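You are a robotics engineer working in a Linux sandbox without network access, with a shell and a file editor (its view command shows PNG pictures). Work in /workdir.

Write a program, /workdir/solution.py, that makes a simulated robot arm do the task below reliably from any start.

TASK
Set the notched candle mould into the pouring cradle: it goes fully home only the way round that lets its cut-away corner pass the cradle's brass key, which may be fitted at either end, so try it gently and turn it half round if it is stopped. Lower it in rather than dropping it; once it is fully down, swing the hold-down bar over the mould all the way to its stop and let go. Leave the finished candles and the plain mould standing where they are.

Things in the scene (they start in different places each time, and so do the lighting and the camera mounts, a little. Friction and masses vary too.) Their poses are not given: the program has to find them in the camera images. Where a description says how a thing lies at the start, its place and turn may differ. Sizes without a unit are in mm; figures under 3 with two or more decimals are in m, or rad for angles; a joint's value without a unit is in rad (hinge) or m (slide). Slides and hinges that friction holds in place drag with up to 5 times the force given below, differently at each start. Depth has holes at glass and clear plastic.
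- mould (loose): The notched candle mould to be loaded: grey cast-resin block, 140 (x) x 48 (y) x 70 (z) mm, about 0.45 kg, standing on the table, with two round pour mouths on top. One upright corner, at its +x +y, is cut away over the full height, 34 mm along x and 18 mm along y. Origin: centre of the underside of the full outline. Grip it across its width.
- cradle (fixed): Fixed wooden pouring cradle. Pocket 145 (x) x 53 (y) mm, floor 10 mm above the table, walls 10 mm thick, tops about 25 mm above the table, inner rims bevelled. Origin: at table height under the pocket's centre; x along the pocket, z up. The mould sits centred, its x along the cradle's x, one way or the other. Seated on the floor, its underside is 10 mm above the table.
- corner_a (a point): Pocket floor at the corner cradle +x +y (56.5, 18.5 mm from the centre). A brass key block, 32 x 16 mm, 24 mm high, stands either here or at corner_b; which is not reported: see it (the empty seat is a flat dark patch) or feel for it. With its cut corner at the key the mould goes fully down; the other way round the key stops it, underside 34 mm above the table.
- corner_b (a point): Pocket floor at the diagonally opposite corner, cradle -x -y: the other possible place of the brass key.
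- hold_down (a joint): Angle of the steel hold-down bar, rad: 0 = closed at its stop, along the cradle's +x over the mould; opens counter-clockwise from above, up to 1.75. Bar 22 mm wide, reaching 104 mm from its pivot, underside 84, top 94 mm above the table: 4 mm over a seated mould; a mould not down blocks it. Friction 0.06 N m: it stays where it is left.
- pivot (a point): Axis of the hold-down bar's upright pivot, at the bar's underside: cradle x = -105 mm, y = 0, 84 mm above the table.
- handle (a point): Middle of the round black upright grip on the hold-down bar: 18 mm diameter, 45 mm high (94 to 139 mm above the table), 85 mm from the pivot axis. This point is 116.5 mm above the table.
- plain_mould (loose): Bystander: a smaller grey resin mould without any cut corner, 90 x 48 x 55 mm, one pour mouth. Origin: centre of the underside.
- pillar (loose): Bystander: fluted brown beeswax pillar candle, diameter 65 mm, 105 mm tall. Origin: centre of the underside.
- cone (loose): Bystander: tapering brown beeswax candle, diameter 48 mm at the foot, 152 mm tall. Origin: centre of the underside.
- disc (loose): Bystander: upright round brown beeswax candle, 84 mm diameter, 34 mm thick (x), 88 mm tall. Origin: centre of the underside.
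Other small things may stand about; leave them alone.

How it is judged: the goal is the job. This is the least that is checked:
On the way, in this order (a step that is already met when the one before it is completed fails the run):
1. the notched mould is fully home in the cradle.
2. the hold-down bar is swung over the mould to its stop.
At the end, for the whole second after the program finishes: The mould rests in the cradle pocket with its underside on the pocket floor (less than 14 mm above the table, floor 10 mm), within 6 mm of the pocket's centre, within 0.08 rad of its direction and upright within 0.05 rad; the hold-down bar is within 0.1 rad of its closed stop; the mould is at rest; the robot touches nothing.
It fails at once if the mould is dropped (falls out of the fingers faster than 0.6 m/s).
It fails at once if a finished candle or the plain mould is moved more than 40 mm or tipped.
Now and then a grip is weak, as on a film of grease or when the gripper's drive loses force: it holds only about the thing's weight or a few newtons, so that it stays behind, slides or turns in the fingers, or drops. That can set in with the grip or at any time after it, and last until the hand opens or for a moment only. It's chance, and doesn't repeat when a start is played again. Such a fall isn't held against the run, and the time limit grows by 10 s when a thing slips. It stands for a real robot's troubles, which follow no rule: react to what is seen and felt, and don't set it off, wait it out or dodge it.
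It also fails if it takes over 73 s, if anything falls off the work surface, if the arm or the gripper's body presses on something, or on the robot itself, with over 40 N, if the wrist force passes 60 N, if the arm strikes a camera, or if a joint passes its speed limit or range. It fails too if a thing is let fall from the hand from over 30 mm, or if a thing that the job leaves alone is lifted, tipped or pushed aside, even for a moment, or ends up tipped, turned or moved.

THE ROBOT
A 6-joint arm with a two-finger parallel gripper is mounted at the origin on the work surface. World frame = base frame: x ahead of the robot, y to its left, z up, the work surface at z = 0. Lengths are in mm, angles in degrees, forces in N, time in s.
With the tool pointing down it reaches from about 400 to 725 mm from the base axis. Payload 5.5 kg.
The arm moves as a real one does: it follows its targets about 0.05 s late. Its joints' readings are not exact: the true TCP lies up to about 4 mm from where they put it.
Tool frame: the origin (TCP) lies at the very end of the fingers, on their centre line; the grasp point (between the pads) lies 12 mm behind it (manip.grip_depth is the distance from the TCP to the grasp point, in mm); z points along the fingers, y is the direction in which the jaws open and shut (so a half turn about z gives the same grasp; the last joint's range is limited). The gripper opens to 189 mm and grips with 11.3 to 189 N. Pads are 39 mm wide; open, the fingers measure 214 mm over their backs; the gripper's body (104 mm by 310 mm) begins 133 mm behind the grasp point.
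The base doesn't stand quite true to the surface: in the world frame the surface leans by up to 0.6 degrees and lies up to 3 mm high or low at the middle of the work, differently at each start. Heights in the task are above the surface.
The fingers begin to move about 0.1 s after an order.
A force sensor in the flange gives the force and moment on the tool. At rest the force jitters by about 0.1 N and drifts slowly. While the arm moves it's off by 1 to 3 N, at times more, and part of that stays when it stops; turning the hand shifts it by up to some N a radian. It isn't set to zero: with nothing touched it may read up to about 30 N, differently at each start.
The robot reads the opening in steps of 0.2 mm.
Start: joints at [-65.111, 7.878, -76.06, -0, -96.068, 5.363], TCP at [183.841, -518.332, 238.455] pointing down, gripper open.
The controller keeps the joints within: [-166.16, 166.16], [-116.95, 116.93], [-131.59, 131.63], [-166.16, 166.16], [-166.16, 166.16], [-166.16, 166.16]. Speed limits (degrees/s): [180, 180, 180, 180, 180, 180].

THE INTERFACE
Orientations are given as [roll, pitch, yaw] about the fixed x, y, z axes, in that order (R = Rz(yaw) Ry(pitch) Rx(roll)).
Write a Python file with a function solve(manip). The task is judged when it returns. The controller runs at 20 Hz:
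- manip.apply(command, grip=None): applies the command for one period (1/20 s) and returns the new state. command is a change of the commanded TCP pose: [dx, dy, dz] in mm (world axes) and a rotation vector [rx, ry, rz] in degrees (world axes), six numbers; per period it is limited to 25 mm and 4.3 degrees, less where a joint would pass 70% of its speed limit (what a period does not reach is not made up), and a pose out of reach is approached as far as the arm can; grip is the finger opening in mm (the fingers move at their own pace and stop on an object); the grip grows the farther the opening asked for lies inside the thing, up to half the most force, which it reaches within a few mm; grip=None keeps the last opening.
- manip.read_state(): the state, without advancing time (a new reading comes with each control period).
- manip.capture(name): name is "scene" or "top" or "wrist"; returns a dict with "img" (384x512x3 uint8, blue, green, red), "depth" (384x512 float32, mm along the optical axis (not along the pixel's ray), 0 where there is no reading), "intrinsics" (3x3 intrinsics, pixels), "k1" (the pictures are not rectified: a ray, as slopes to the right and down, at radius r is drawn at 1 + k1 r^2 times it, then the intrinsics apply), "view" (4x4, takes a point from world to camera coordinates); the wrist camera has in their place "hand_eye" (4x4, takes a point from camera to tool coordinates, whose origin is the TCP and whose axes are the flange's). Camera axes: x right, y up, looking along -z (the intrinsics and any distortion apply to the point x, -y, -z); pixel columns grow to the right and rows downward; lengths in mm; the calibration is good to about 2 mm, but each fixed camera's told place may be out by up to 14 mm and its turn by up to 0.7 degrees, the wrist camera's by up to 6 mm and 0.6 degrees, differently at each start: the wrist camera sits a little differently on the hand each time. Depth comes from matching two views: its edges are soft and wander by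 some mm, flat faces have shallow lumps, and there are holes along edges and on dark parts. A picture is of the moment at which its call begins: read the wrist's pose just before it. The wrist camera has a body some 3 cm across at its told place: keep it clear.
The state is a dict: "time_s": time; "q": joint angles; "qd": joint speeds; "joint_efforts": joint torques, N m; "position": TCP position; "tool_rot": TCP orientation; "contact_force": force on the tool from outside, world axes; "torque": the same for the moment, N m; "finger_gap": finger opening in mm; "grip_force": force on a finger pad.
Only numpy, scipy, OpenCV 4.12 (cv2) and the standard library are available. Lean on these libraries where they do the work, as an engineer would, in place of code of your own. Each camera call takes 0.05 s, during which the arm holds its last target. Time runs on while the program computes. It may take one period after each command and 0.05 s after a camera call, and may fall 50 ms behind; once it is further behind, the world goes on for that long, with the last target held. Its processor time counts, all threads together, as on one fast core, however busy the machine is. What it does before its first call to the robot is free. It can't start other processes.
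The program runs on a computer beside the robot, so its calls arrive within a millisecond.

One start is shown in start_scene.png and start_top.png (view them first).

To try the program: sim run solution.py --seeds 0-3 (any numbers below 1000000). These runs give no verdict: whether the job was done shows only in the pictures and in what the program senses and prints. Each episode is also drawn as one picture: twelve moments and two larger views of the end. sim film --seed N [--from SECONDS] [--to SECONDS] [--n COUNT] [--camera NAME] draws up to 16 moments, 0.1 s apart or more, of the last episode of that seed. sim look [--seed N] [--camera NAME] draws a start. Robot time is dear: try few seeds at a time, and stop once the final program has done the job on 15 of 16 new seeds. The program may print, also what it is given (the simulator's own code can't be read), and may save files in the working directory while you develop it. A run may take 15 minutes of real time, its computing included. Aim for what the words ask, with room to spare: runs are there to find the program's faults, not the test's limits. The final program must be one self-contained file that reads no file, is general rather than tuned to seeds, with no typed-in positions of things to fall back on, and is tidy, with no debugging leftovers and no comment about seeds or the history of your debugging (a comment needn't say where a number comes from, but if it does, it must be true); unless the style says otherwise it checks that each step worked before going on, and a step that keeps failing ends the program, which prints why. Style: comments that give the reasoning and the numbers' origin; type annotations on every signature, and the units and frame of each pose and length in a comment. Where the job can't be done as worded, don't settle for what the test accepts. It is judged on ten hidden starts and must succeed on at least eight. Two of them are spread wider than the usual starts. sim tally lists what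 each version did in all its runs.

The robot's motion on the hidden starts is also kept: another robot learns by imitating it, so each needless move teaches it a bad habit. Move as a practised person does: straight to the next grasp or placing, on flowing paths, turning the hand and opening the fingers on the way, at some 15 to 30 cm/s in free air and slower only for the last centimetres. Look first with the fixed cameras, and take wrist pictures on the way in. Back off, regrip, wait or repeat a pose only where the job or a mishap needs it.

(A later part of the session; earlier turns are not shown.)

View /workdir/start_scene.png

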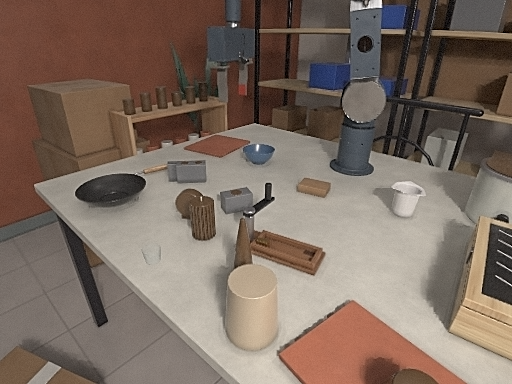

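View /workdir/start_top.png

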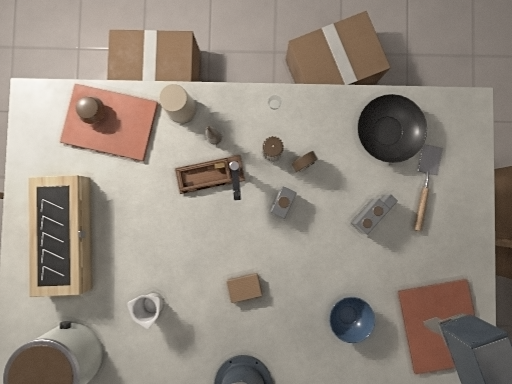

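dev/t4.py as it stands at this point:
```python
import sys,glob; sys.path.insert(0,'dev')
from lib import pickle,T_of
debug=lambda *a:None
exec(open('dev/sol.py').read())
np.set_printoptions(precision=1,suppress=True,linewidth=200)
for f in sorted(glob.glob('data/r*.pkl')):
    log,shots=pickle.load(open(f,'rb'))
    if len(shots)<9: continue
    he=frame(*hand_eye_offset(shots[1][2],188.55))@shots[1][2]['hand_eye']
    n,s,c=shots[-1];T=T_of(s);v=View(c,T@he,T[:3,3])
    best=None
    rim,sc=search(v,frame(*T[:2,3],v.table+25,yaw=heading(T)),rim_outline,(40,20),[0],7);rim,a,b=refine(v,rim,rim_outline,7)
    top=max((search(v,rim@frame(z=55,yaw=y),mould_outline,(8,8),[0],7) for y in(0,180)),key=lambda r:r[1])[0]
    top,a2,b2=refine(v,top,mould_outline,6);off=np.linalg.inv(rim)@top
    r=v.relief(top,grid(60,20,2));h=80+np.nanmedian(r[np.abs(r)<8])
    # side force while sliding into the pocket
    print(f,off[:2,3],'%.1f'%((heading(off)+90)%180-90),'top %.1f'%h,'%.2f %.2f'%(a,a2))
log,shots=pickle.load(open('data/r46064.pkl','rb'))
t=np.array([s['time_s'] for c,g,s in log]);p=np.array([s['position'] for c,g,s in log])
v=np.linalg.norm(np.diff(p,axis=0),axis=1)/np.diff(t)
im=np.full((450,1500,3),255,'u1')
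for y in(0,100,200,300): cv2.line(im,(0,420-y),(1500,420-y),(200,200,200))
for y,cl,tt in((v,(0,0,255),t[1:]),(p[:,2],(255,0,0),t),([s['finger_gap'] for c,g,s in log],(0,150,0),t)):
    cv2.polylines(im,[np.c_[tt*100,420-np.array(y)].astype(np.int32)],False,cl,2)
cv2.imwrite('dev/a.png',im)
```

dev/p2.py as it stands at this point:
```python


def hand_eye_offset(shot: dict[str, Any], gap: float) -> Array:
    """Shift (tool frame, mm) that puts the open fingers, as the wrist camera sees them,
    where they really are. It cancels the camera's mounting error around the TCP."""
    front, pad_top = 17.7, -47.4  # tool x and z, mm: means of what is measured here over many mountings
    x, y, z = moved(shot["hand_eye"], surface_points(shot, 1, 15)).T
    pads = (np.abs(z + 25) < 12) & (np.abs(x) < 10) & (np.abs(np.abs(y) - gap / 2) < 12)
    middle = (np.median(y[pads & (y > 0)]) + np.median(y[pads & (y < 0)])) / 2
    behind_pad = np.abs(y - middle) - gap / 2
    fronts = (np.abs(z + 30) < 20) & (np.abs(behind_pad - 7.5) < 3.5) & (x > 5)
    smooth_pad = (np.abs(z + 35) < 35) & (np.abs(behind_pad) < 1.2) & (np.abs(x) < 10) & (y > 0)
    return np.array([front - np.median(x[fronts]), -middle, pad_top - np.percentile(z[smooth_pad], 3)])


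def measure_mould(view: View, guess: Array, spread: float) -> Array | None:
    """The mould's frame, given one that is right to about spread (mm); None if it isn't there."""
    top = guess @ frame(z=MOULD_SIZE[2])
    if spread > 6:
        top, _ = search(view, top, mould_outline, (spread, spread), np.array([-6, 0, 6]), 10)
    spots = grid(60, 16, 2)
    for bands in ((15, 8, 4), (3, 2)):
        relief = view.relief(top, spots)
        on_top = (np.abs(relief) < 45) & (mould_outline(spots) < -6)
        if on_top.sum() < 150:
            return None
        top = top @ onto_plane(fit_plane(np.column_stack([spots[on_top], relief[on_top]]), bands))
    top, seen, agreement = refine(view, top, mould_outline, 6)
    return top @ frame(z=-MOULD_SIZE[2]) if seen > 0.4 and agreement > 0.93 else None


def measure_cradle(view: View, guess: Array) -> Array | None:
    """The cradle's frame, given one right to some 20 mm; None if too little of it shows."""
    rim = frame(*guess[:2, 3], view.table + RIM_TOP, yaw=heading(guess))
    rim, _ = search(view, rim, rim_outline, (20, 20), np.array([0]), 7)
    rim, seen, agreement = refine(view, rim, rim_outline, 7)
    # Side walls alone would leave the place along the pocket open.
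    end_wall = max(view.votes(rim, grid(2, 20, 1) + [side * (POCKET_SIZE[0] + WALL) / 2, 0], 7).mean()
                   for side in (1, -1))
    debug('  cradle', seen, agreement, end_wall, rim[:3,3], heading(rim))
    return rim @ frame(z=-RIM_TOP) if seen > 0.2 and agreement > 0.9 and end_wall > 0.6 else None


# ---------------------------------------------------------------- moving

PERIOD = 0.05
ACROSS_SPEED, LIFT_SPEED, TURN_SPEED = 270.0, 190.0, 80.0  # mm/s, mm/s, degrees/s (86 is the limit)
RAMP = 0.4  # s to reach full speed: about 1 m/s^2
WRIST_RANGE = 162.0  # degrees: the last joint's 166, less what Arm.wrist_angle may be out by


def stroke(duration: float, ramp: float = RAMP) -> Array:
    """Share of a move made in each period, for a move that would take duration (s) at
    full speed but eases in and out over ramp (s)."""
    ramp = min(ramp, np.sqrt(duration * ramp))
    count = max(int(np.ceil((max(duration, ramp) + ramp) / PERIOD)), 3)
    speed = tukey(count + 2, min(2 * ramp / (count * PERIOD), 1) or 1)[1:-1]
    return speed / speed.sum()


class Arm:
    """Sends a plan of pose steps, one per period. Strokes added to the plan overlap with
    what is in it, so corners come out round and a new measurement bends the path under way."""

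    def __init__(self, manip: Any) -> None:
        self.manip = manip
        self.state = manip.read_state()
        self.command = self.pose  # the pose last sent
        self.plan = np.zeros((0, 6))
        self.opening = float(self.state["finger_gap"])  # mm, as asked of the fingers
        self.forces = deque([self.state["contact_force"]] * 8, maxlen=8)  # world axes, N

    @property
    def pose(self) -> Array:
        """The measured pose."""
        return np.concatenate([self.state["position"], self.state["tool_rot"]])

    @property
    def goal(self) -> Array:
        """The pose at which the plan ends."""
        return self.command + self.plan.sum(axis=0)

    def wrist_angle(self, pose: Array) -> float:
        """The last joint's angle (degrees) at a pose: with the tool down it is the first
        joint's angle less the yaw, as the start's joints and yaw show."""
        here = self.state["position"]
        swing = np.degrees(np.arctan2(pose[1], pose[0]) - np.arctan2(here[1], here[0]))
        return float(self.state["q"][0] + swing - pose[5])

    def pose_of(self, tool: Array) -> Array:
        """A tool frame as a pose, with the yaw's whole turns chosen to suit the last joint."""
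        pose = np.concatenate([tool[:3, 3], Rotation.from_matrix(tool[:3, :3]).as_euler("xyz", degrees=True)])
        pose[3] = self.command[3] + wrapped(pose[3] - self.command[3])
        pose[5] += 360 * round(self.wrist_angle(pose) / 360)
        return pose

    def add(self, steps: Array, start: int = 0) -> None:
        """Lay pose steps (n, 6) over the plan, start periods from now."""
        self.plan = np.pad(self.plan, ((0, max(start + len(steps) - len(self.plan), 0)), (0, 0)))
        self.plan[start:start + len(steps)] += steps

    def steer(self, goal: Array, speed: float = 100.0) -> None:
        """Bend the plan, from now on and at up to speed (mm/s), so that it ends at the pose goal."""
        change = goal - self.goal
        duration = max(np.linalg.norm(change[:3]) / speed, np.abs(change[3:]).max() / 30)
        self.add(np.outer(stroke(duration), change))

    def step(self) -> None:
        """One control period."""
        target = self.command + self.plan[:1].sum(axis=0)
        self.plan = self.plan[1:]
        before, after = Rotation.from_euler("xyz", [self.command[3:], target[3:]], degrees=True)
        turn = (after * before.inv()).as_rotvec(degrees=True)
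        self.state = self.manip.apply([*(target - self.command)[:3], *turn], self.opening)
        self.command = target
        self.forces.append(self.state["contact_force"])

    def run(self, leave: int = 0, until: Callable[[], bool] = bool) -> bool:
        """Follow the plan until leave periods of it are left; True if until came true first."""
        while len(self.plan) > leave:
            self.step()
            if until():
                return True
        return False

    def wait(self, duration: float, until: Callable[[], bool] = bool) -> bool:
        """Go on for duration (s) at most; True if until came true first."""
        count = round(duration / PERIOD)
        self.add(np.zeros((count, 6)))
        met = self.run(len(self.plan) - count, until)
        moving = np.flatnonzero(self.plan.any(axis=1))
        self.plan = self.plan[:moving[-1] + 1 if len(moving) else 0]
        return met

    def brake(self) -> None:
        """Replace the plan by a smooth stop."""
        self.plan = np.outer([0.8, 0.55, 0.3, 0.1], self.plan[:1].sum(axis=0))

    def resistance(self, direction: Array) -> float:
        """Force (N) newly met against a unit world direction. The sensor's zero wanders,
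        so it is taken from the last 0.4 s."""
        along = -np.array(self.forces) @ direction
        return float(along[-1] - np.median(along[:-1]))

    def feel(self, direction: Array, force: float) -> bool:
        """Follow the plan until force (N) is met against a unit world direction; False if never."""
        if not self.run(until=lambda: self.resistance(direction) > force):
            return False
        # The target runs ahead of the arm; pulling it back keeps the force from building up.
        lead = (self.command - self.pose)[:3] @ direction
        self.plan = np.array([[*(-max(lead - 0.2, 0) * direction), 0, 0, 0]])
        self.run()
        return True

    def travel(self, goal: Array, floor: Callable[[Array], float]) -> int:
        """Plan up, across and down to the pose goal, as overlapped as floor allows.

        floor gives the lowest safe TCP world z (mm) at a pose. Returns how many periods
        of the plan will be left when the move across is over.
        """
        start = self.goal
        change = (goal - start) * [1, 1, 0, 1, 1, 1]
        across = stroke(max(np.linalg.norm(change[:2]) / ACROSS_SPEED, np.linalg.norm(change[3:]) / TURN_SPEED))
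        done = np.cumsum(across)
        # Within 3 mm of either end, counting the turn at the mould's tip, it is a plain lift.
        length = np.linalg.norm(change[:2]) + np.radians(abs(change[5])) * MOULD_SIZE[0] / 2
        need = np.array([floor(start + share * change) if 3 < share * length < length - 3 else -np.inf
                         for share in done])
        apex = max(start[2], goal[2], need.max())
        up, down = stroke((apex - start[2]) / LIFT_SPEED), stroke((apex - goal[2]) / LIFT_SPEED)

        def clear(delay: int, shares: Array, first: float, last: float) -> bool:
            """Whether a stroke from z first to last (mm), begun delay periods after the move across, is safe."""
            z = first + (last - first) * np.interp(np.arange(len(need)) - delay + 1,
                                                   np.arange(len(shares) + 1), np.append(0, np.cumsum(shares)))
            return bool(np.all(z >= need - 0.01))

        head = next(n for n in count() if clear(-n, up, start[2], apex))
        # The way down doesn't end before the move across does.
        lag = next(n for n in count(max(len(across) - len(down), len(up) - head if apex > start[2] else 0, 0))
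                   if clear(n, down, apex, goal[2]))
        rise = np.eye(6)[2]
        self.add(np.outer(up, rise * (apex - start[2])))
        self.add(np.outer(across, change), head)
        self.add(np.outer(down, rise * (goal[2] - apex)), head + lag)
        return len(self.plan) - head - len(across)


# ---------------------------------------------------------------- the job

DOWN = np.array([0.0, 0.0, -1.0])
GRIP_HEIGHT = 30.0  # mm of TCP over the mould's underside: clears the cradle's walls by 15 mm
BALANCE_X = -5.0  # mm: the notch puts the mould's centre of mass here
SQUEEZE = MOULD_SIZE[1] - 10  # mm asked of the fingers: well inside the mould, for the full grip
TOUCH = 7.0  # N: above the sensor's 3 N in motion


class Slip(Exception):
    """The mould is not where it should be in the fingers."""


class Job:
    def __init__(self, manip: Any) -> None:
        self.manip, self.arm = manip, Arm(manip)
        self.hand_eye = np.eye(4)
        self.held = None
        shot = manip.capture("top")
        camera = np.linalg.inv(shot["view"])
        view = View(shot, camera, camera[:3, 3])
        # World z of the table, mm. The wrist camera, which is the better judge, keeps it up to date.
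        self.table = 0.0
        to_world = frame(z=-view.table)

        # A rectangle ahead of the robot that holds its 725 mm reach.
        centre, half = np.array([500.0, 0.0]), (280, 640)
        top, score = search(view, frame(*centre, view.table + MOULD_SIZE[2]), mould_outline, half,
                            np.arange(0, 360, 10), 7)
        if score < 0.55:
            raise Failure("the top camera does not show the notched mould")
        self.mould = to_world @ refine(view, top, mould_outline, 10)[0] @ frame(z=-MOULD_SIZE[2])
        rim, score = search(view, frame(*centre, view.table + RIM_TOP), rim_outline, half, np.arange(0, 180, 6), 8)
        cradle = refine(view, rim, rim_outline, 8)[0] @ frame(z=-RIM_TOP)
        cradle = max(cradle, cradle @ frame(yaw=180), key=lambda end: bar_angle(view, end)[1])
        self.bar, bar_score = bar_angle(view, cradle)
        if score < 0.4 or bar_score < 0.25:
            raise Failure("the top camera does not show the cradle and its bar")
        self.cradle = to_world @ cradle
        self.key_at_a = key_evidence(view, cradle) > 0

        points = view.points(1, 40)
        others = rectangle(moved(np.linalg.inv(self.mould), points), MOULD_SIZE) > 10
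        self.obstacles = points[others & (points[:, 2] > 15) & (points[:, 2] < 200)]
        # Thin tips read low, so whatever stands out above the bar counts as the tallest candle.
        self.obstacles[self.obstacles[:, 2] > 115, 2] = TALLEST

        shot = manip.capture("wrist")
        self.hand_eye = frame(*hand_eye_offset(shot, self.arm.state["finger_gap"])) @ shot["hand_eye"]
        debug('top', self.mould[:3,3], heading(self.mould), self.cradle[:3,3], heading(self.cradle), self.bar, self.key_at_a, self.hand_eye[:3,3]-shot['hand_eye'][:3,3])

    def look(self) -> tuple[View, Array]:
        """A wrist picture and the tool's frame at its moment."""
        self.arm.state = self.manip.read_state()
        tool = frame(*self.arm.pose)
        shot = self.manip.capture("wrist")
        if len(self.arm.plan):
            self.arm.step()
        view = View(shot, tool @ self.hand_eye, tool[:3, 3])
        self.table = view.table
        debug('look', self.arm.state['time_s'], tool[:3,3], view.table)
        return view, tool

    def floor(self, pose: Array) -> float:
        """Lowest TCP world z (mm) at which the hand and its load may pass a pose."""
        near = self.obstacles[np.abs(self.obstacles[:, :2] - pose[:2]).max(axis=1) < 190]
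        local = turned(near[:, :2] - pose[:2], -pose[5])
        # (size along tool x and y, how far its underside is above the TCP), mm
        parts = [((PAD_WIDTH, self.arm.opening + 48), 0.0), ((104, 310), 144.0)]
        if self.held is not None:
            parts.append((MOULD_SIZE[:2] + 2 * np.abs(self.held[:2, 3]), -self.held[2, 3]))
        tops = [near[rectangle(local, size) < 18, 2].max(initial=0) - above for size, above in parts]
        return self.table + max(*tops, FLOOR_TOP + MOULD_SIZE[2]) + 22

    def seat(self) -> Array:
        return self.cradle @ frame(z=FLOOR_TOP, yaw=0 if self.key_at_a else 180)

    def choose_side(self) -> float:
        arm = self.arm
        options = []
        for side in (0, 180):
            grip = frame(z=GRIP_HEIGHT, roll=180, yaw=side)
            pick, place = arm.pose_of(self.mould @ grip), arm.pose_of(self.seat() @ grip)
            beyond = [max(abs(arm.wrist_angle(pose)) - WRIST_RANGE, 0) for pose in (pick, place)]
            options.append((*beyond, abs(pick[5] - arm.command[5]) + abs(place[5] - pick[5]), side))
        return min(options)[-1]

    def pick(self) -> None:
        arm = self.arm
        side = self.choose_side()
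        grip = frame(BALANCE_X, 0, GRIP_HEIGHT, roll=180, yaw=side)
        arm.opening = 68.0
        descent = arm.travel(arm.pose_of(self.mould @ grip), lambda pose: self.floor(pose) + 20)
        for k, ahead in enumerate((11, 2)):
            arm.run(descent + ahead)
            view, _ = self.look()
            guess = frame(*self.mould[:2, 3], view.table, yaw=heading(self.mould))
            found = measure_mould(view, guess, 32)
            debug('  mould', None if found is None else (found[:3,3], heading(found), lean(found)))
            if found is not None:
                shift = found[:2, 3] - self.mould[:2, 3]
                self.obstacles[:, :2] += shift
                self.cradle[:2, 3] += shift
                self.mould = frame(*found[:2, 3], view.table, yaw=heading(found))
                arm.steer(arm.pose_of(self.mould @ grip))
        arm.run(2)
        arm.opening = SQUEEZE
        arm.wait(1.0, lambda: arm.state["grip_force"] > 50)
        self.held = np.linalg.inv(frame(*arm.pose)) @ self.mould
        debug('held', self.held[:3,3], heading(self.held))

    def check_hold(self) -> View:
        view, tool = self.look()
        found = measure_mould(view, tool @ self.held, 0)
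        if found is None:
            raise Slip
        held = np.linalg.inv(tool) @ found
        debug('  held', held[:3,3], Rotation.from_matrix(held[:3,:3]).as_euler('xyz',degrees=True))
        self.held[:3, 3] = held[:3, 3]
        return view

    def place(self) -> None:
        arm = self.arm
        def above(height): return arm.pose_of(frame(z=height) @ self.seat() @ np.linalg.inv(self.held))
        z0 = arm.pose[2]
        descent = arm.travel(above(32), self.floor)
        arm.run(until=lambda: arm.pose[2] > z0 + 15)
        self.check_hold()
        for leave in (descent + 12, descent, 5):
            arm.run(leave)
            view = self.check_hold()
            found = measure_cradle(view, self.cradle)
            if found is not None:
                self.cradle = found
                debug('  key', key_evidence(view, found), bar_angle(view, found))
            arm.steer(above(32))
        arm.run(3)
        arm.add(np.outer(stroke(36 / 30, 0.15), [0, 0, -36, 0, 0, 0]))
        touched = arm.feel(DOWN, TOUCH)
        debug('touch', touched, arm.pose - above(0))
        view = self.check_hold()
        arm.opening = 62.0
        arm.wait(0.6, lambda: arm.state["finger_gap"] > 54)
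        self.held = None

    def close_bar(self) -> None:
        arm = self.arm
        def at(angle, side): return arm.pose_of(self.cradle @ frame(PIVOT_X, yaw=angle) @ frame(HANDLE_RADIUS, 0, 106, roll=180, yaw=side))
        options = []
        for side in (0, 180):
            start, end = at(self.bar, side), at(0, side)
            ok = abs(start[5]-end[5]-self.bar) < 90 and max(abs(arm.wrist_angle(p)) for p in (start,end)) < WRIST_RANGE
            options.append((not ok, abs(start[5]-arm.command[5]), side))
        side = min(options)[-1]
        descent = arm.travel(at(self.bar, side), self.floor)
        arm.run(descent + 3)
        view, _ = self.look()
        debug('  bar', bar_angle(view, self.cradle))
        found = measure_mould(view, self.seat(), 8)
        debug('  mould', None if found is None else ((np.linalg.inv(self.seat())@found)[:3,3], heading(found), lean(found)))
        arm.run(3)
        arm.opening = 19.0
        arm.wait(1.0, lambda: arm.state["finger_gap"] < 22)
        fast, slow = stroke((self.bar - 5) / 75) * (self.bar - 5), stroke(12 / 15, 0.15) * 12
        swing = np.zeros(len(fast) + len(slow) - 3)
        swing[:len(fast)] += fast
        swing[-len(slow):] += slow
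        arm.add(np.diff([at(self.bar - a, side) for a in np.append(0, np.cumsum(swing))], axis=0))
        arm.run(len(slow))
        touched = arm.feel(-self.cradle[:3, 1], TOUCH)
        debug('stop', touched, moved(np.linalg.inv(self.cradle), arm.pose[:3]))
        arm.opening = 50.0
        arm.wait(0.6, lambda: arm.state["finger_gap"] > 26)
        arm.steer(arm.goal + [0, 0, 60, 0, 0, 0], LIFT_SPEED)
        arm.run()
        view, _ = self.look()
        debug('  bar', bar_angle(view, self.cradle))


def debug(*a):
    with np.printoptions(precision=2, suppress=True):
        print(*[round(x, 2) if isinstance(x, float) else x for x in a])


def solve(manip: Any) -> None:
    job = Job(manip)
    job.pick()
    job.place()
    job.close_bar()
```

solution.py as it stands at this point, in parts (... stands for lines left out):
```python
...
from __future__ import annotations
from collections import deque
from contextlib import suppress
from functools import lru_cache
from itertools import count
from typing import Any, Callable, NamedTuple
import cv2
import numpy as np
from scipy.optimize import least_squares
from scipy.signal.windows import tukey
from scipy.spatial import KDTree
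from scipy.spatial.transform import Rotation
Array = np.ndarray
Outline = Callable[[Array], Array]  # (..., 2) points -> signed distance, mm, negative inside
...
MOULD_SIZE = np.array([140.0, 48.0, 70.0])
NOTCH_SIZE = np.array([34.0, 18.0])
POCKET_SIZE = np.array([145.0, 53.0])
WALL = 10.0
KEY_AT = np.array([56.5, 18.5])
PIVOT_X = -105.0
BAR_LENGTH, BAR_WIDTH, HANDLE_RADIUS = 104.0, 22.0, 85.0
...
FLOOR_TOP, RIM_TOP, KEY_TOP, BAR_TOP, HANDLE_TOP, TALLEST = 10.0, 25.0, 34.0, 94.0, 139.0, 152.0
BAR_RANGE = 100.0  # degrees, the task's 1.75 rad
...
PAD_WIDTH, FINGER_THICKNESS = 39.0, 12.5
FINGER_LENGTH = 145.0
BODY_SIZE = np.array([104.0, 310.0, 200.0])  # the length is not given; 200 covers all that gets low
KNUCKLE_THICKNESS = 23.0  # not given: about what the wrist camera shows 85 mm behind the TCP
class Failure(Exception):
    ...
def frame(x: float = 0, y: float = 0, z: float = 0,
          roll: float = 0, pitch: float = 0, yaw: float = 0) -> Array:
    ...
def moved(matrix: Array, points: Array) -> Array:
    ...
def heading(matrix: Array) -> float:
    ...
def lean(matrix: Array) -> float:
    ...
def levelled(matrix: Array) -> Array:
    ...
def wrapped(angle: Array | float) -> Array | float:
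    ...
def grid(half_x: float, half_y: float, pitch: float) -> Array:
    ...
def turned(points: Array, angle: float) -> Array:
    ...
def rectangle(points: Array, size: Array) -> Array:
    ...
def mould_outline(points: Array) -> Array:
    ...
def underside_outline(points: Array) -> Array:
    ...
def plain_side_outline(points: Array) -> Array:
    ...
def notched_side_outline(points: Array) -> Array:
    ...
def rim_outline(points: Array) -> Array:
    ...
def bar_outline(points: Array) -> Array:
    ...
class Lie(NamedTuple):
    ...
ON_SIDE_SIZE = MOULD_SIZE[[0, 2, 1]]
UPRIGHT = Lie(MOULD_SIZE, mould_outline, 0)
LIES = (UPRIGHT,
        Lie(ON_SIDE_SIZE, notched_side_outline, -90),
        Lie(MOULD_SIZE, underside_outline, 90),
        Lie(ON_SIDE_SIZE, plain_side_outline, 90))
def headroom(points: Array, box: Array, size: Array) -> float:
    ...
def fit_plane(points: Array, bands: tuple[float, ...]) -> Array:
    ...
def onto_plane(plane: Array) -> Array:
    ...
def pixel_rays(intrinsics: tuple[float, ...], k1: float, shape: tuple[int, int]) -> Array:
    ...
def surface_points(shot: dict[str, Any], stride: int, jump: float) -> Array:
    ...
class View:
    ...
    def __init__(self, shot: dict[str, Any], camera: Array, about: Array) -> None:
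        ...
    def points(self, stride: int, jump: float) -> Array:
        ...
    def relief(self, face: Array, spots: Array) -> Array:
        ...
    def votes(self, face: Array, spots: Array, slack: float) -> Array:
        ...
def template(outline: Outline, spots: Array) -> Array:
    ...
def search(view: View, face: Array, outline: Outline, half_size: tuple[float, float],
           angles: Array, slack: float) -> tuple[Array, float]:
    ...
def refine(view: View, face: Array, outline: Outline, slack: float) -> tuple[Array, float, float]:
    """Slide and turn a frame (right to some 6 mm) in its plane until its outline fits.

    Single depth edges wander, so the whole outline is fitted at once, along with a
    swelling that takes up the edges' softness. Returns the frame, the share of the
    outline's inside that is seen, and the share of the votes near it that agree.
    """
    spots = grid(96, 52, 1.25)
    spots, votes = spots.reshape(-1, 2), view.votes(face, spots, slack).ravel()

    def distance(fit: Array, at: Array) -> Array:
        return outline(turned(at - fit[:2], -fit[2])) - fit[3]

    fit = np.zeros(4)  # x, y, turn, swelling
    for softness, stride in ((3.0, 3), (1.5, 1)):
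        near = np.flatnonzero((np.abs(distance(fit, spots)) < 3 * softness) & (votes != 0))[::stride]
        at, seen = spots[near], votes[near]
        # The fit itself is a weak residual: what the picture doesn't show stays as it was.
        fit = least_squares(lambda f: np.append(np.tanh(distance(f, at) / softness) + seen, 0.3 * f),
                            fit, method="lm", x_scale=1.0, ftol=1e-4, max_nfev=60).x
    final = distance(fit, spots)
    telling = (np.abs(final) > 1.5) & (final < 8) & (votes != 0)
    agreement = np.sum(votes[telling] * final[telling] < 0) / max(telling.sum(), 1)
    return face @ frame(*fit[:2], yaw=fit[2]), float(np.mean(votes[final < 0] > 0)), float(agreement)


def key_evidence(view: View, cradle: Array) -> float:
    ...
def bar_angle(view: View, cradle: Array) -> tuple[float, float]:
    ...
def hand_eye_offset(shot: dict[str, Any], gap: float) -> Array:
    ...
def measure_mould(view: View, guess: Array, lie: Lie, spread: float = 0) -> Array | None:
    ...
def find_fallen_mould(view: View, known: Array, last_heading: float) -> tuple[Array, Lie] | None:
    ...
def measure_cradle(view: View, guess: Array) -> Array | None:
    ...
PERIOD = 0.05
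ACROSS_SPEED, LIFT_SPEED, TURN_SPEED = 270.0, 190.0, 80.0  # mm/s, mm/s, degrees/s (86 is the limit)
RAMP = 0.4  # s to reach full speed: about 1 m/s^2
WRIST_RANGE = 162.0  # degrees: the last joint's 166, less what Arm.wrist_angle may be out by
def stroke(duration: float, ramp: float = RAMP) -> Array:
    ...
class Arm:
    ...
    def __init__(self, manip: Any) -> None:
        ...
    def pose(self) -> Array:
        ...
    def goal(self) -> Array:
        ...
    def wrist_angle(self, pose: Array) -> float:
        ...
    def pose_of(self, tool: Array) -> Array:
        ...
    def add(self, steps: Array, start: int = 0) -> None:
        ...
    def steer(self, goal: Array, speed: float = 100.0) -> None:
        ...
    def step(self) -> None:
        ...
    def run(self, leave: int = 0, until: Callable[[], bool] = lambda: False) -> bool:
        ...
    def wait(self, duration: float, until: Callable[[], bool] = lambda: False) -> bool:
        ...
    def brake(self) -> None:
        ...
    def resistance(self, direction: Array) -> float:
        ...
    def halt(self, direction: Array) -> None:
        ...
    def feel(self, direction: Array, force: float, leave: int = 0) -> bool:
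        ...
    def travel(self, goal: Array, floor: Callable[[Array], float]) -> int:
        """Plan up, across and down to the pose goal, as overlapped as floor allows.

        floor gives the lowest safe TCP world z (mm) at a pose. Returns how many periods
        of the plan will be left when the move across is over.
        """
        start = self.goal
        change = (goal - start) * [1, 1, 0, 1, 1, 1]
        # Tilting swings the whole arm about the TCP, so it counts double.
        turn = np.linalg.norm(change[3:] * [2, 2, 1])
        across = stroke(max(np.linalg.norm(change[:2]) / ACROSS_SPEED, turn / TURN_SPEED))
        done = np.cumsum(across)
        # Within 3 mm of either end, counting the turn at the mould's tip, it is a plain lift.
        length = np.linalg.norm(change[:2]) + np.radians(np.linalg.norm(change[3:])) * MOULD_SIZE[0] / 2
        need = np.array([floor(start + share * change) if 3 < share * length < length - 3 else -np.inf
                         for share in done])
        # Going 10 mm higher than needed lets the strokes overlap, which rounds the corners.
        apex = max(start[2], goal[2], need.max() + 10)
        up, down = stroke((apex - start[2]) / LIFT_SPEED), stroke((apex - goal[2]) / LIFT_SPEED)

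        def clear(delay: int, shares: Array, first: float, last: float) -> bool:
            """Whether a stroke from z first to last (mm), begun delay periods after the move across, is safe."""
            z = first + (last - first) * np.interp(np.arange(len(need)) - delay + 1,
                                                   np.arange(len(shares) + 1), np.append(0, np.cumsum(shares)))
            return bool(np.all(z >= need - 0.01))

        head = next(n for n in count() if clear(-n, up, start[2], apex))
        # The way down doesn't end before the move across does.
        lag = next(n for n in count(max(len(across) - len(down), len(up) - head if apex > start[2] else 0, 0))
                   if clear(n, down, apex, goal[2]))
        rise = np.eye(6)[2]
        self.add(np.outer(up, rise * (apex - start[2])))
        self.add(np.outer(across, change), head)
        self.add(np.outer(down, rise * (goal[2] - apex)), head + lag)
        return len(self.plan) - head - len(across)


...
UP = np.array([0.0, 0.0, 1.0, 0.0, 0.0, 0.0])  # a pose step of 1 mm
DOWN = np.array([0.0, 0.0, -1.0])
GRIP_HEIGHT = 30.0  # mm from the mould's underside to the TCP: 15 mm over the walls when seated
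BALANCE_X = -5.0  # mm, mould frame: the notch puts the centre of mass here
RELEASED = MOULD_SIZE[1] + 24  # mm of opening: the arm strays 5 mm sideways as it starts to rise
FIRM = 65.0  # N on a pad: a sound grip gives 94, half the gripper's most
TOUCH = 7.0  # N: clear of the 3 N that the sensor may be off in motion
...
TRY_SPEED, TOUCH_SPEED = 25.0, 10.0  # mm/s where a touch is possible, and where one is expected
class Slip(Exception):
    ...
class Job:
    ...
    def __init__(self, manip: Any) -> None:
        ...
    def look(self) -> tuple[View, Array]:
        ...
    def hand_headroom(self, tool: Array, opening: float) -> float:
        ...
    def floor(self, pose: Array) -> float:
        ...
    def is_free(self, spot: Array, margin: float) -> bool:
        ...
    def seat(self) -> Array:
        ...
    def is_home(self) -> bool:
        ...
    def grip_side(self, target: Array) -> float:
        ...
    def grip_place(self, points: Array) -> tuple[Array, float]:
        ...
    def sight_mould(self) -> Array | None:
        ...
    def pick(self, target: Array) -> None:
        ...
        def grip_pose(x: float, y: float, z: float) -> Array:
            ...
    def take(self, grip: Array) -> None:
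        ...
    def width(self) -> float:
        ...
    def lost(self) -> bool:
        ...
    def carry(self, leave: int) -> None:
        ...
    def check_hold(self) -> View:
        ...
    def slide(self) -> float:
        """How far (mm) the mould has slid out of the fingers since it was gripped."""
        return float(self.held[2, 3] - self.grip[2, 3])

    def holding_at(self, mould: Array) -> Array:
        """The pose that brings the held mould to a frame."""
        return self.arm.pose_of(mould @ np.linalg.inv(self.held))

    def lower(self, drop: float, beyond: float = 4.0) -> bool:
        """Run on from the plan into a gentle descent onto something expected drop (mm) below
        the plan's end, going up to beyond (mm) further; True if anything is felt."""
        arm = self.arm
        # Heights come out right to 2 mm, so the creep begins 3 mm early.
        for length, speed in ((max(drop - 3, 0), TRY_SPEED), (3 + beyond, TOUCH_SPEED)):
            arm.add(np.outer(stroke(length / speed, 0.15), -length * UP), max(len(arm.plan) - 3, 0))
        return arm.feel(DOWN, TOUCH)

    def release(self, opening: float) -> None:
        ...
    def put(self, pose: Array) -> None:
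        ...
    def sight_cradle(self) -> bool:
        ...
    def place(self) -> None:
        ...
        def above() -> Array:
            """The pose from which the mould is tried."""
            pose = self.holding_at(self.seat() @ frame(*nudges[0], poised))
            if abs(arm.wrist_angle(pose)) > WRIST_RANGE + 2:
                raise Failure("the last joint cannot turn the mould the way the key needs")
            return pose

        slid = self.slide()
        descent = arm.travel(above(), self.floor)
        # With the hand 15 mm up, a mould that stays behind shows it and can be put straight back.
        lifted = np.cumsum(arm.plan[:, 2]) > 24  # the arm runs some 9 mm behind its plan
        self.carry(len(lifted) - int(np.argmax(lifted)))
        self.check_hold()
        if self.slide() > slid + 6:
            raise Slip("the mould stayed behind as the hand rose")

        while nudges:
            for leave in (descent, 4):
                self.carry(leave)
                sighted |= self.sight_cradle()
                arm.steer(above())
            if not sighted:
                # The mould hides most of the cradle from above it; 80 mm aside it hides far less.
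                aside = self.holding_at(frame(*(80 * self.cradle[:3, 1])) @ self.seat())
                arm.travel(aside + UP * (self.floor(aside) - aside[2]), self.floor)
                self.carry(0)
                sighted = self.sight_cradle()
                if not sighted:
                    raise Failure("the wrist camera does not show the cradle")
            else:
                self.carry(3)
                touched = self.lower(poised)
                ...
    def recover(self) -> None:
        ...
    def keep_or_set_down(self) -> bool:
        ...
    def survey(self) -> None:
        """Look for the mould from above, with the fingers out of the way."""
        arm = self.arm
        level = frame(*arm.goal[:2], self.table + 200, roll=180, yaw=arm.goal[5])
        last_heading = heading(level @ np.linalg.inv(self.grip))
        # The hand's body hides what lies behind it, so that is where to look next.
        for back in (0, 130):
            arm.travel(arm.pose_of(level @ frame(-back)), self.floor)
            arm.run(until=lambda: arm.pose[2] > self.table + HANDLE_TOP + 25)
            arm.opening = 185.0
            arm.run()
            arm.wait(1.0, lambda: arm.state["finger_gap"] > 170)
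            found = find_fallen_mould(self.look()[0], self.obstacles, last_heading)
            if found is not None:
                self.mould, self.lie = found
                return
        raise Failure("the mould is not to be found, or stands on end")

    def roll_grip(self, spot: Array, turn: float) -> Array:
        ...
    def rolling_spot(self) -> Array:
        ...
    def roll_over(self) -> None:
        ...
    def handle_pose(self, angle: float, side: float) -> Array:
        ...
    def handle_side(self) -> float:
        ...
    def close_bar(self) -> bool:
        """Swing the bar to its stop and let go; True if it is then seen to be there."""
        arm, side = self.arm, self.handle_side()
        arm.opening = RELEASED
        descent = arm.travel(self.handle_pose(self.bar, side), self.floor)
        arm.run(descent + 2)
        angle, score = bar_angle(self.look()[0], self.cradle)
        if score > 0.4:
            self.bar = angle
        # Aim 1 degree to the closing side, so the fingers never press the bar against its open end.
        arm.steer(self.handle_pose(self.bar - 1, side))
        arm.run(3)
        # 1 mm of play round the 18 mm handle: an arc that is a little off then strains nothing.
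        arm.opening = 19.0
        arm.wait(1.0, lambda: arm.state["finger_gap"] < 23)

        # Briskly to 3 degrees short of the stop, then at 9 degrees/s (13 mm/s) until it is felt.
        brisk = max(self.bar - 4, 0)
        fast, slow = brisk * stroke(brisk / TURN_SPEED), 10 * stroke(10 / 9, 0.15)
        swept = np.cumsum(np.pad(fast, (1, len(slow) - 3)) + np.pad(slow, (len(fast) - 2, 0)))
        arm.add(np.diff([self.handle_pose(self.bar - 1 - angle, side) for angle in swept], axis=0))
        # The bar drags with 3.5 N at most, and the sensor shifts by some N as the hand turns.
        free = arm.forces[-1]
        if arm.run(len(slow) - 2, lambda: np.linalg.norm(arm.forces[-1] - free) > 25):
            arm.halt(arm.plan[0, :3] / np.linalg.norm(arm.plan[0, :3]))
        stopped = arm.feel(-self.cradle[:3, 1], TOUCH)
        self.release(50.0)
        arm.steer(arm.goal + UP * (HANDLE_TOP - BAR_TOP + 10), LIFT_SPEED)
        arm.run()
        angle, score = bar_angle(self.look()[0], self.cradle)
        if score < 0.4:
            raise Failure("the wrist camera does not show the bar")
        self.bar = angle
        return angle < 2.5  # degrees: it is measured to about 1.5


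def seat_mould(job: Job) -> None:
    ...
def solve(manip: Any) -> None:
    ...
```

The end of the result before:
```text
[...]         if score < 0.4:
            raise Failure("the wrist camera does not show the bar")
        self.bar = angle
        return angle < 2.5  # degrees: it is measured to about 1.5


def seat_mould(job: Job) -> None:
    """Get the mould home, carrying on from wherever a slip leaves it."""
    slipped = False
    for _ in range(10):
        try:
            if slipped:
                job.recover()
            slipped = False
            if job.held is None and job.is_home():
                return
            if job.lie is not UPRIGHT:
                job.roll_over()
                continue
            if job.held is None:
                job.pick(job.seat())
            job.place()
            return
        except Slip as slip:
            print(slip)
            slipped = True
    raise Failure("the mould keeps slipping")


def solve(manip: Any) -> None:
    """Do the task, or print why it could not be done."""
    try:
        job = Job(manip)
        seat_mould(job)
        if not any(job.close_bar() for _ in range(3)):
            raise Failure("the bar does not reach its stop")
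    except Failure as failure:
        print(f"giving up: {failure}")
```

```bash
cd /workdir; python3 - <<'E'
s=open('dev/sol.py').read()
def rep(a,b,n=1):
    global s
    assert s.count(a)==n,(s.count(a),a)
    s=s.replace(a,b)
rep("beyond: float = 4.0) -> bool:","beyond: float = 4.0) -> None:")
rep("going up to beyond (mm) further; True if anything is felt.","going up to beyond (mm) further. Stops at the first touch.")
rep("        return arm.feel(DOWN, TOUCH)","        arm.feel(DOWN, TOUCH)")
rep("touched = self.lower(poised)","self.lower(poised)")
rep("debug('touch', touched, ","debug('touch', ")
rep("stopped = arm.feel(-self","arm.feel(-self")
rep("debug('stop', stopped, ","debug('stop', ")
rep("        lag = next(n for n in count(max(len(across) - len(down), len(up) - head if apex > start[2] else 0, 0))\n                   if clear(n, down, apex, goal[2]))",
    "        earliest = max(len(across) - len(down), len(up) - head if apex > start[2] else 0, 0)\n        lag = next(n for n in count(earliest) if clear(n, down, apex, goal[2]))")
rep('''            """Whether a stroke from z first to last (mm), begun delay periods after the move across, is safe."""''','''            """Whether a stroke from world z first to last (mm) is safe if it begins delay
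            periods after the move across."""''')
rep('''    def distance(fit: Array, at: Array) -> Array:
''','''    def distance(fit: Array, at: Array) -> Array:
        """Signed distance (mm) of spots (mm, in the face's frame) from the fitted outline."""
''')
rep("fit = np.zeros(4)  # x, y, turn, swelling","fit = np.zeros(4)  # x and y in the face's frame (mm), turn (degrees), swelling (mm)")
rep("        self.release(50.0)\n","        self.release(50.0)  # mm: 16 clear of the handle on each side\n")
rep("            arm.opening = 185.0\n","            arm.opening = 185.0  # mm: all but wide open\n")
open('dev/sol.py','w').write(s)
open('solution.py','w').write(''.join(l for l in s.splitlines(True) if '#DBG' not in l))
E
sed -n 322,640p solution.py; (cat dev/sol.py dev/tail.py dev/inj.py; echo "DELAYS=[1.0,1.7,2.4,2.7];DUR=0.4") > dev/run.py; sim run dev/run.py --seeds 11,12,14,15 | grep -v -E "drawn|  look| held|grip \[|  mould|cradle 0"
```

```text

def hand_eye_offset(shot: dict[str, Any], gap: float) -> Array:
    """Shift (tool frame, mm) that puts the open fingers, as the wrist camera sees them,
    where they really are. It cancels the camera's mounting error around the TCP."""
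    front, pad_top = 17.7, -47.4  # tool x and z, mm: the means of this measurement over 12 mountings
    x, y, z = moved(shot["hand_eye"], surface_points(shot, 1, 15)).T
    pads = (np.abs(z + 25) < 12) & (np.abs(x) < 10) & (np.abs(np.abs(y) - gap / 2) < 12)
    middle = (np.median(y[pads & (y > 0)]) + np.median(y[pads & (y < 0)])) / 2
    behind_pad = np.abs(y - middle) - gap / 2
    fronts = (np.abs(z + 30) < 20) & (np.abs(behind_pad - 7.5) < 3.5) & (x > 5)
    smooth_pad = (np.abs(z + 35) < 35) & (np.abs(behind_pad) < 1.2) & (np.abs(x) < 10) & (y > 0)
    return np.array([front - np.median(x[fronts]), -middle, pad_top - np.percentile(z[smooth_pad], 3)])


def measure_mould(view: View, guess: Array, lie: Lie, spread: float = 0) -> Array | None:
    """The mould's frame, given one right to some 6 mm, or to spread (mm); None if it isn't there."""
    top = guess @ frame(z=lie.size[2])
    if spread:
        top, _ = search(view, top, lie.outline, (spread, spread), np.array([-6, 0, 6]), 10)
    spots = grid(60, 26, 2)
    for bands in ((15, 8, 4), (3, 2)):
        relief = view.relief(top, spots)
        on_top = (np.abs(relief) < 45) & (lie.outline(spots) < -6)
        if on_top.sum() < 150:
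            return None
        top = top @ onto_plane(fit_plane(np.column_stack([spots[on_top], relief[on_top]]), bands))
    top, seen, agreement = refine(view, top, lie.outline, 6)
    return top @ frame(z=-lie.size[2]) if seen > 0.4 and agreement > 0.93 else None


def find_fallen_mould(view: View, known: Array, last_heading: float) -> tuple[Array, Lie] | None:
    """The mould's frame and lie, wherever in a view it has come to rest.

    known: world points (n, 3; mm) of the things that were there before. On its side it
    looks alike both ways round; it is taken to point nearer to last_heading (degrees).
    """
    points = view.points(3, 12)
    points = points[(points[:, 2] > view.table + KEY_TOP + 5) & (points[:, 2] < view.table + HANDLE_TOP)]
    points = points[KDTree(known).query(points, distance_upper_bound=10)[0] > 10]
    tree, untried = KDTree(points), np.ones(len(points), bool)
    best_score, best = 0.55, None
    # Try the outlines in the plane of each flat, upward patch among the new points.
    for index in np.linspace(0, len(points) - 1, min(len(points), 40)).astype(int):
        patch = points[tree.query_ball_point(points[index], 15)] - points[index]
        if not untried[index] or len(patch) < 25:
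            continue
        face = frame(*points[index]) @ onto_plane(fit_plane(patch, (20, 3))) @ frame(yaw=last_heading)
        if lean(face) > 40:
            continue
        local = moved(np.linalg.inv(face), points)
        untried &= (np.abs(local[:, 2]) > 3) | (np.linalg.norm(local, axis=1) > 70)
        for lie in LIES:
            limit = 90 if lie.size is ON_SIDE_SIZE else 180
            top, score = search(view, face, lie.outline, (72, 72), np.arange(-limit, limit, 6), 6)
            found = measure_mould(view, top @ frame(z=-lie.size[2]), lie) if score > best_score else None
            if found is not None:
                best_score, best = score, (levelled(found), lie)
    return best


def measure_cradle(view: View, guess: Array) -> Array | None:
    """The cradle's frame, given one right to some 20 mm; None if too little of it shows."""
    rim = frame(*guess[:2, 3], view.table + RIM_TOP, yaw=heading(guess))
    rim, _ = search(view, rim, rim_outline, (20, 20), np.array([0]), 7)
    rim, seen, agreement = refine(view, rim, rim_outline, 7)
    # Side walls alone would leave the place along the pocket open.
    end_wall = max(view.votes(rim, grid(2, 20, 1) + [side * (POCKET_SIZE[0] + WALL) / 2, 0], 7).mean()
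                   for side in (1, -1))
    return rim @ frame(z=-RIM_TOP) if seen > 0.12 and agreement > 0.9 and end_wall > 0.6 else None


# ---------------------------------------------------------------- moving

PERIOD = 0.05
ACROSS_SPEED, LIFT_SPEED, TURN_SPEED = 270.0, 190.0, 80.0  # mm/s, mm/s, degrees/s (86 is the limit)
RAMP = 0.4  # s to reach full speed: about 1 m/s^2
WRIST_RANGE = 162.0  # degrees: the last joint's 166, less what Arm.wrist_angle may be out by


def stroke(duration: float, ramp: float = RAMP) -> Array:
    """Share of a move made in each period, for a move that would take duration (s) at
    full speed but eases in and out over ramp (s)."""
    # A move too short to reach full speed keeps the same acceleration.
    total = duration + ramp if duration > ramp else 2 * np.sqrt(duration * ramp)
    periods = max(int(np.ceil(total / PERIOD)), 3)
    speed = tukey(periods + 2, min(2 * ramp / (periods * PERIOD), 1))[1:-1]
    return speed / speed.sum()


class Arm:
    """Sends a plan of pose steps, one per period. Strokes added to the plan overlap with
    what is in it, so corners come out round and a new measurement bends the path under way."""

    def __init__(self, manip: Any) -> None:
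        self.manip = manip
        self.state = manip.read_state()
        self.command = self.pose  # the pose last sent
        self.plan = np.zeros((0, 6))
        self.opening = float(self.state["finger_gap"])  # mm, as asked of the fingers
        self.forces = deque([self.state["contact_force"]] * 8, maxlen=8)  # world axes, N

    @property
    def pose(self) -> Array:
        """The measured pose."""
        return np.concatenate([self.state["position"], self.state["tool_rot"]])

    @property
    def goal(self) -> Array:
        """The pose at which the plan ends."""
        return self.command + self.plan.sum(axis=0)

    def wrist_angle(self, pose: Array) -> float:
        """The last joint's angle (degrees) at a pose: with the tool down it is the first
        joint's angle less the yaw, as the start's joints and yaw show."""
        here = self.state["position"]
        swing = np.degrees(np.arctan2(pose[1], pose[0]) - np.arctan2(here[1], here[0]))
        return float(self.state["q"][0] + swing - pose[5])

    def pose_of(self, tool: Array) -> Array:
        """A tool frame as a pose, with the yaw's whole turns chosen to suit the last joint."""
        pose = np.concatenate([tool[:3, 3], Rotation.from_matrix(tool[:3, :3]).as_euler("xyz", degrees=True)])
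        pose[3] = self.command[3] + wrapped(pose[3] - self.command[3])
        pose[5] += 360 * round(self.wrist_angle(pose) / 360)
        return pose

    def add(self, steps: Array, start: int = 0) -> None:
        """Lay pose steps (n, 6) over the plan, start periods from now."""
        self.plan = np.pad(self.plan, ((0, max(start + len(steps) - len(self.plan), 0)), (0, 0)))
        self.plan[start:start + len(steps)] += steps

    def steer(self, goal: Array, speed: float = 100.0) -> None:
        """Bend the plan, from now on and at up to speed (mm/s), so that it ends at the pose goal."""
        change = goal - self.goal
        duration = max(np.linalg.norm(change[:3]) / speed, np.abs(change[3:]).max() / 30)
        self.add(np.outer(stroke(duration), change))

    def step(self) -> None:
        """One control period: the plan's next step, or none if it is empty."""
        target = self.command + self.plan[:1].sum(axis=0)
        self.plan = self.plan[1:]
        before, after = Rotation.from_euler("xyz", [self.command[3:], target[3:]], degrees=True)
        turn = (after * before.inv()).as_rotvec(degrees=True)
        self.state = self.manip.apply([*(target - self.command)[:3], *turn], self.opening)
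        self.command = target
        self.forces.append(self.state["contact_force"])

    def run(self, leave: int = 0, until: Callable[[], bool] = lambda: False) -> bool:
        """Follow the plan until leave periods of it are left; True if until came true first."""
        while len(self.plan) > leave:
            self.step()
            if until():
                return True
        return False

    def wait(self, duration: float, until: Callable[[], bool] = lambda: False) -> bool:
        """Go on for duration (s) at most; True if until came true first."""
        for _ in range(round(duration / PERIOD)):
            self.step()
            if until():
                return True
        return False

    def brake(self) -> None:
        """Replace the plan by a smooth stop."""
        self.plan = np.outer([0.8, 0.55, 0.3, 0.1], self.plan[:1].sum(axis=0))

    def resistance(self, direction: Array) -> float:
        """Force (N) newly met against a unit world direction. The sensor's zero wanders,
        so it is taken from the last 0.4 s."""
        along = -np.array(self.forces) @ direction
        return float(along[-1] - np.median(along[:-1]))

    def halt(self, direction: Array) -> None:
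        """Stop dead. The target runs ahead of the arm, so it is also pulled back along the
        unit world direction of the move, which keeps a contact force from building up."""
        lead = (self.command - self.pose)[:3] @ direction
        self.plan = np.array([[*(-max(lead - 0.2, 0) * direction), 0, 0, 0]])
        self.run()

    def feel(self, direction: Array, force: float, leave: int = 0) -> bool:
        """Like run, but halts, and returns True, if force (N) is met against a unit world direction."""
        touched = self.run(leave, lambda: self.resistance(direction) > force)
        if touched:
            self.halt(direction)
        return touched

    def travel(self, goal: Array, floor: Callable[[Array], float]) -> int:
        """Plan up, across and down to the pose goal, as overlapped as floor allows.

        floor gives the lowest safe TCP world z (mm) at a pose. Returns how many periods
        of the plan will be left when the move across is over.
        """
        start = self.goal
        change = (goal - start) * [1, 1, 0, 1, 1, 1]
        # Tilting swings the whole arm about the TCP, so it counts double.
        turn = np.linalg.norm(change[3:] * [2, 2, 1])
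        across = stroke(max(np.linalg.norm(change[:2]) / ACROSS_SPEED, turn / TURN_SPEED))
        done = np.cumsum(across)
        # Within 3 mm of either end, counting the turn at the mould's tip, it is a plain lift.
        length = np.linalg.norm(change[:2]) + np.radians(np.linalg.norm(change[3:])) * MOULD_SIZE[0] / 2
        need = np.array([floor(start + share * change) if 3 < share * length < length - 3 else -np.inf
                         for share in done])
        # Going 10 mm higher than needed lets the strokes overlap, which rounds the corners.
        apex = max(start[2], goal[2], need.max() + 10)
        up, down = stroke((apex - start[2]) / LIFT_SPEED), stroke((apex - goal[2]) / LIFT_SPEED)

        def clear(delay: int, shares: Array, first: float, last: float) -> bool:
            """Whether a stroke from world z first to last (mm) is safe if it begins delay
            periods after the move across."""
            z = first + (last - first) * np.interp(np.arange(len(need)) - delay + 1,
                                                   np.arange(len(shares) + 1), np.append(0, np.cumsum(shares)))
            return bool(np.all(z >= need - 0.01))

        head = next(n for n in count() if clear(-n, up, start[2], apex))
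        # The way down doesn't end before the move across does.
        earliest = max(len(across) - len(down), len(up) - head if apex > start[2] else 0, 0)
        lag = next(n for n in count(earliest) if clear(n, down, apex, goal[2]))
        rise = np.eye(6)[2]
        self.add(np.outer(up, rise * (apex - start[2])))
        self.add(np.outer(across, change), head)
        self.add(np.outer(down, rise * (goal[2] - apex)), head + lag)
        return len(self.plan) - head - len(across)


# ---------------------------------------------------------------- the job

UP = np.array([0.0, 0.0, 1.0, 0.0, 0.0, 0.0])  # a pose step of 1 mm
DOWN = np.array([0.0, 0.0, -1.0])
GRIP_HEIGHT = 30.0  # mm from the mould's underside to the TCP: 15 mm over the walls when seated
BALANCE_X = -5.0  # mm, mould frame: the notch puts the centre of mass here
RELEASED = MOULD_SIZE[1] + 24  # mm of opening: the arm strays 5 mm sideways as it starts to rise
FIRM = 65.0  # N on a pad: a sound grip gives 94, half the gripper's most
TOUCH = 7.0  # N: clear of the 3 N that the sensor may be off in motion
# The arm is stiff: a touch at 28 mm/s was measured to build 30 N before it stopped.
TRY_SPEED, TOUCH_SPEED = 25.0, 10.0  # mm/s where a touch is possible, and where one is expected


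class Slip(Exception):
    """The mould is not held, or does not stand, as the step under way needs it."""


class Job:
    """What is known about the scene, and the steps of the task."""

    def __init__(self, manip: Any) -> None:
        """Find everything with the top camera, and calibrate the wrist camera on the fingers."""
        self.manip, self.arm = manip, Arm(manip)
        shot = manip.capture("top")
        camera = np.linalg.inv(shot["view"])
        view = View(shot, camera, camera[:3, 3])
        # World z of the table, mm. Zero is nearer than this camera can tell; wrist pictures renew it.
        self.table = 0.0
        lowered = frame(z=-view.table)
        centre, half = (480, 0), (330, 640)  # world, mm: the table ahead, a little past the arm's reach

        top, score = search(view, frame(*centre, view.table + MOULD_SIZE[2]), mould_outline, half,
                            np.arange(0, 360, 10), 7)
        if score < 0.55:
            raise Failure("the top camera does not show the notched mould")
        self.mould = lowered @ refine(view, top, mould_outline, 10)[0] @ frame(z=-MOULD_SIZE[2])
        self.lie = UPRIGHT
        self.origin = self.mould  # its frame where it was last picked up
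        self.grip = np.eye(4)  # the tool's frame in the mould's, as intended for the last grip
        self.held: Array | None = None  # the mould's frame in the tool's, while it is gripped
        self.firm = False  # whether the grip was firm when last checked

        rim, score = search(view, frame(*centre, view.table + RIM_TOP), rim_outline, half,
                            np.arange(0, 180, 6), 8)
        cradle = refine(view, rim, rim_outline, 8)[0] @ frame(z=-RIM_TOP)
        # The rim looks the same both ways round; the bar tells its ends apart.
        cradle = max(cradle, cradle @ frame(yaw=180), key=lambda way: bar_angle(view, way)[1])
        self.bar, bar_score = bar_angle(view, cradle)  # degrees from the stop
        if score < 0.4 or bar_score < 0.25:
            raise Failure("the top camera does not show the cradle and its bar")
        self.cradle = lowered @ cradle
        self.key_at_a = key_evidence(view, cradle) > 0

        # All else on the table, as world points, mm. Anything over 200 mm is the robot.
        points = moved(lowered, view.points(1, 40))
        apart = rectangle(moved(np.linalg.inv(self.mould), points), MOULD_SIZE) > 10
        self.obstacles = points[apart & (points[:, 2] > 15) & (points[:, 2] < 200)]
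        self.aligned = False  # whether the top camera's offset has been taken out of all this

        shot = manip.capture("wrist")
        self.hand_eye = frame(*hand_eye_offset(shot, self.arm.state["finger_gap"])) @ shot["hand_eye"]

    def look(self) -> tuple[View, Array]:
        """A wrist picture, and the tool's frame at its moment."""
        self.arm.state = self.manip.read_state()
        tool = frame(*self.arm.pose)
        shot = self.manip.capture("wrist")
        if len(self.arm.plan):
            self.arm.step()  # keep moving while the picture is worked on
        view = View(shot, tool @ self.hand_eye, tool[:3, 3])
        self.table = view.table
        return view, tool

    # -- room to move

    def hand_headroom(self, tool: Array, opening: float) -> float:
        """How far (mm) the hand, at a tool frame and opening (mm), is above the obstacles
        within 16 mm of it, which covers the top camera's error."""
        near = self.obstacles[np.abs(self.obstacles[:, :2] - tool[:2, 3]).max(axis=1) < 300]
        fingers = np.array([PAD_WIDTH, opening + 2 * KNUCKLE_THICKNESS, FINGER_LENGTH])
        parts = [(tool @ frame(z=-FINGER_LENGTH / 2), fingers),
                 (tool @ frame(z=-FINGER_LENGTH - BODY_SIZE[2] / 2), BODY_SIZE)]
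        if self.held is not None:
            # The load gets 7 mm more above and below: it may slide in the fingers.
            parts.append((tool @ self.held @ frame(z=self.lie.size[2] / 2), self.lie.size + [0, 0, 14]))
        return min(headroom(near, box, size + [32, 32, 0]) for box, size in parts)

    def floor(self, pose: Array) -> float:
        """Lowest TCP world z (mm) at which the hand and its load may pass a pose."""
        mould_top = self.table + FLOOR_TOP + MOULD_SIZE[2]
        if self.held is None:
            mould_top = max(mould_top, self.mould[2, 3] + self.lie.size[2])
        # 20 mm of air: the top camera reads the cone's tip up to 12 mm low.
        return max(pose[2] - self.hand_headroom(frame(*pose), self.arm.opening), mould_top) + 20

seed 11: stopped at 6.22 s: the force at the wrist passed 60 N (6.22 s, 0.12 s of it while the program computed)
  peaks (forces smoothed over 0.04 s; joint_speed as a share of its limit): {'wrist_N': 61.64, 'joint_speed': 0.31}
  printed:
    inject at 2.4
    top [ 471.07 -190.22    0.  ] 110.44 [642.19 109.78   0.  ] 70.06 82.11 True [ 3.66 -1.78 -0.87]
    the grip went weak
seed 12: ran (41.26 s, 1.31 s of it while the program computed)
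  peaks (forces smoothed over 0.04 s; joint_speed as a share of its limit): {'wrist_N': 11.94, 'joint_speed': 0.42}
  printed:
    inject at 2.7
    top [558.84 -76.85   0.  ] 162.62 [505.49 369.5    0.  ] 73.62 80.42 False [-2.9   1.57  3.59]
    the grip went weak
    found [423.12 393.46  -2.  ] -99.75 0.0 1
    found [476.34  51.43  -0.71] -174.69 0.0 1
    found [475.68  51.24  -0.3 ] -175.51 0.0 0
    touch [  0.04  -0.03   0.63 359.99  -0.06   0.  ] [-2.05  0.87  8.95]
      bar 80.95 0.76
    stop [-20.01  -1.44 108.89] [-8.44  6.25  1.57]
      bar -0.53 0.83
    saved r31688 t=39.96
seed 14: ran (9.96 s, 0.36 s of it while the program computed)
  peaks (forces smoothed over 0.04 s; joint_speed as a share of its limit): {'wrist_N': 10.31, 'joint_speed': 0.29}
  printed:
    inject at 2.7
    top [ 551.14 -291.8     0.  ] 70.77 [495.45 155.59   0.  ] 107.19 87.2 True [ 1.45 -0.38  0.53]
    the grip went weak
    found [529.   151.    23.83] 103.47 23.41 1
    giving up: there is no room to stand the mould up
    saved r60750 t=8.66
seed 15: ran (40.58 s, 1.62 s of it while the program computed)
  peaks (forces smoothed over 0.04 s; joint_speed as a share of its limit): {'wrist_N': 13.76, 'joint_speed': 0.57}
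  printed:
    inject at 1.7
    top [ 415.99 -164.98    0.  ] -121.15 [502.38 286.01   0.  ] 70.61 92.25 True [-0.68  6.41  2.87]
    the grip went weak
    found [372.91  41.69  16.66] -27.78 32.34 1
    found [478.04 -52.27  -4.07] -6.06 0.0 1
    found [478.42 -51.9   -3.6 ] -6.87 0.0 0
    touch [  0.11   0.08   1.14 360.    -0.08  -0.01] [-1.76 -1.01  8.54]
      bar 94.13 0.81
    stop [-20.77  -1.58 108.85] [-8.19  8.43  0.19]
      bar -1.35 0.79
    saved r64731 t=39.27
4 run
```

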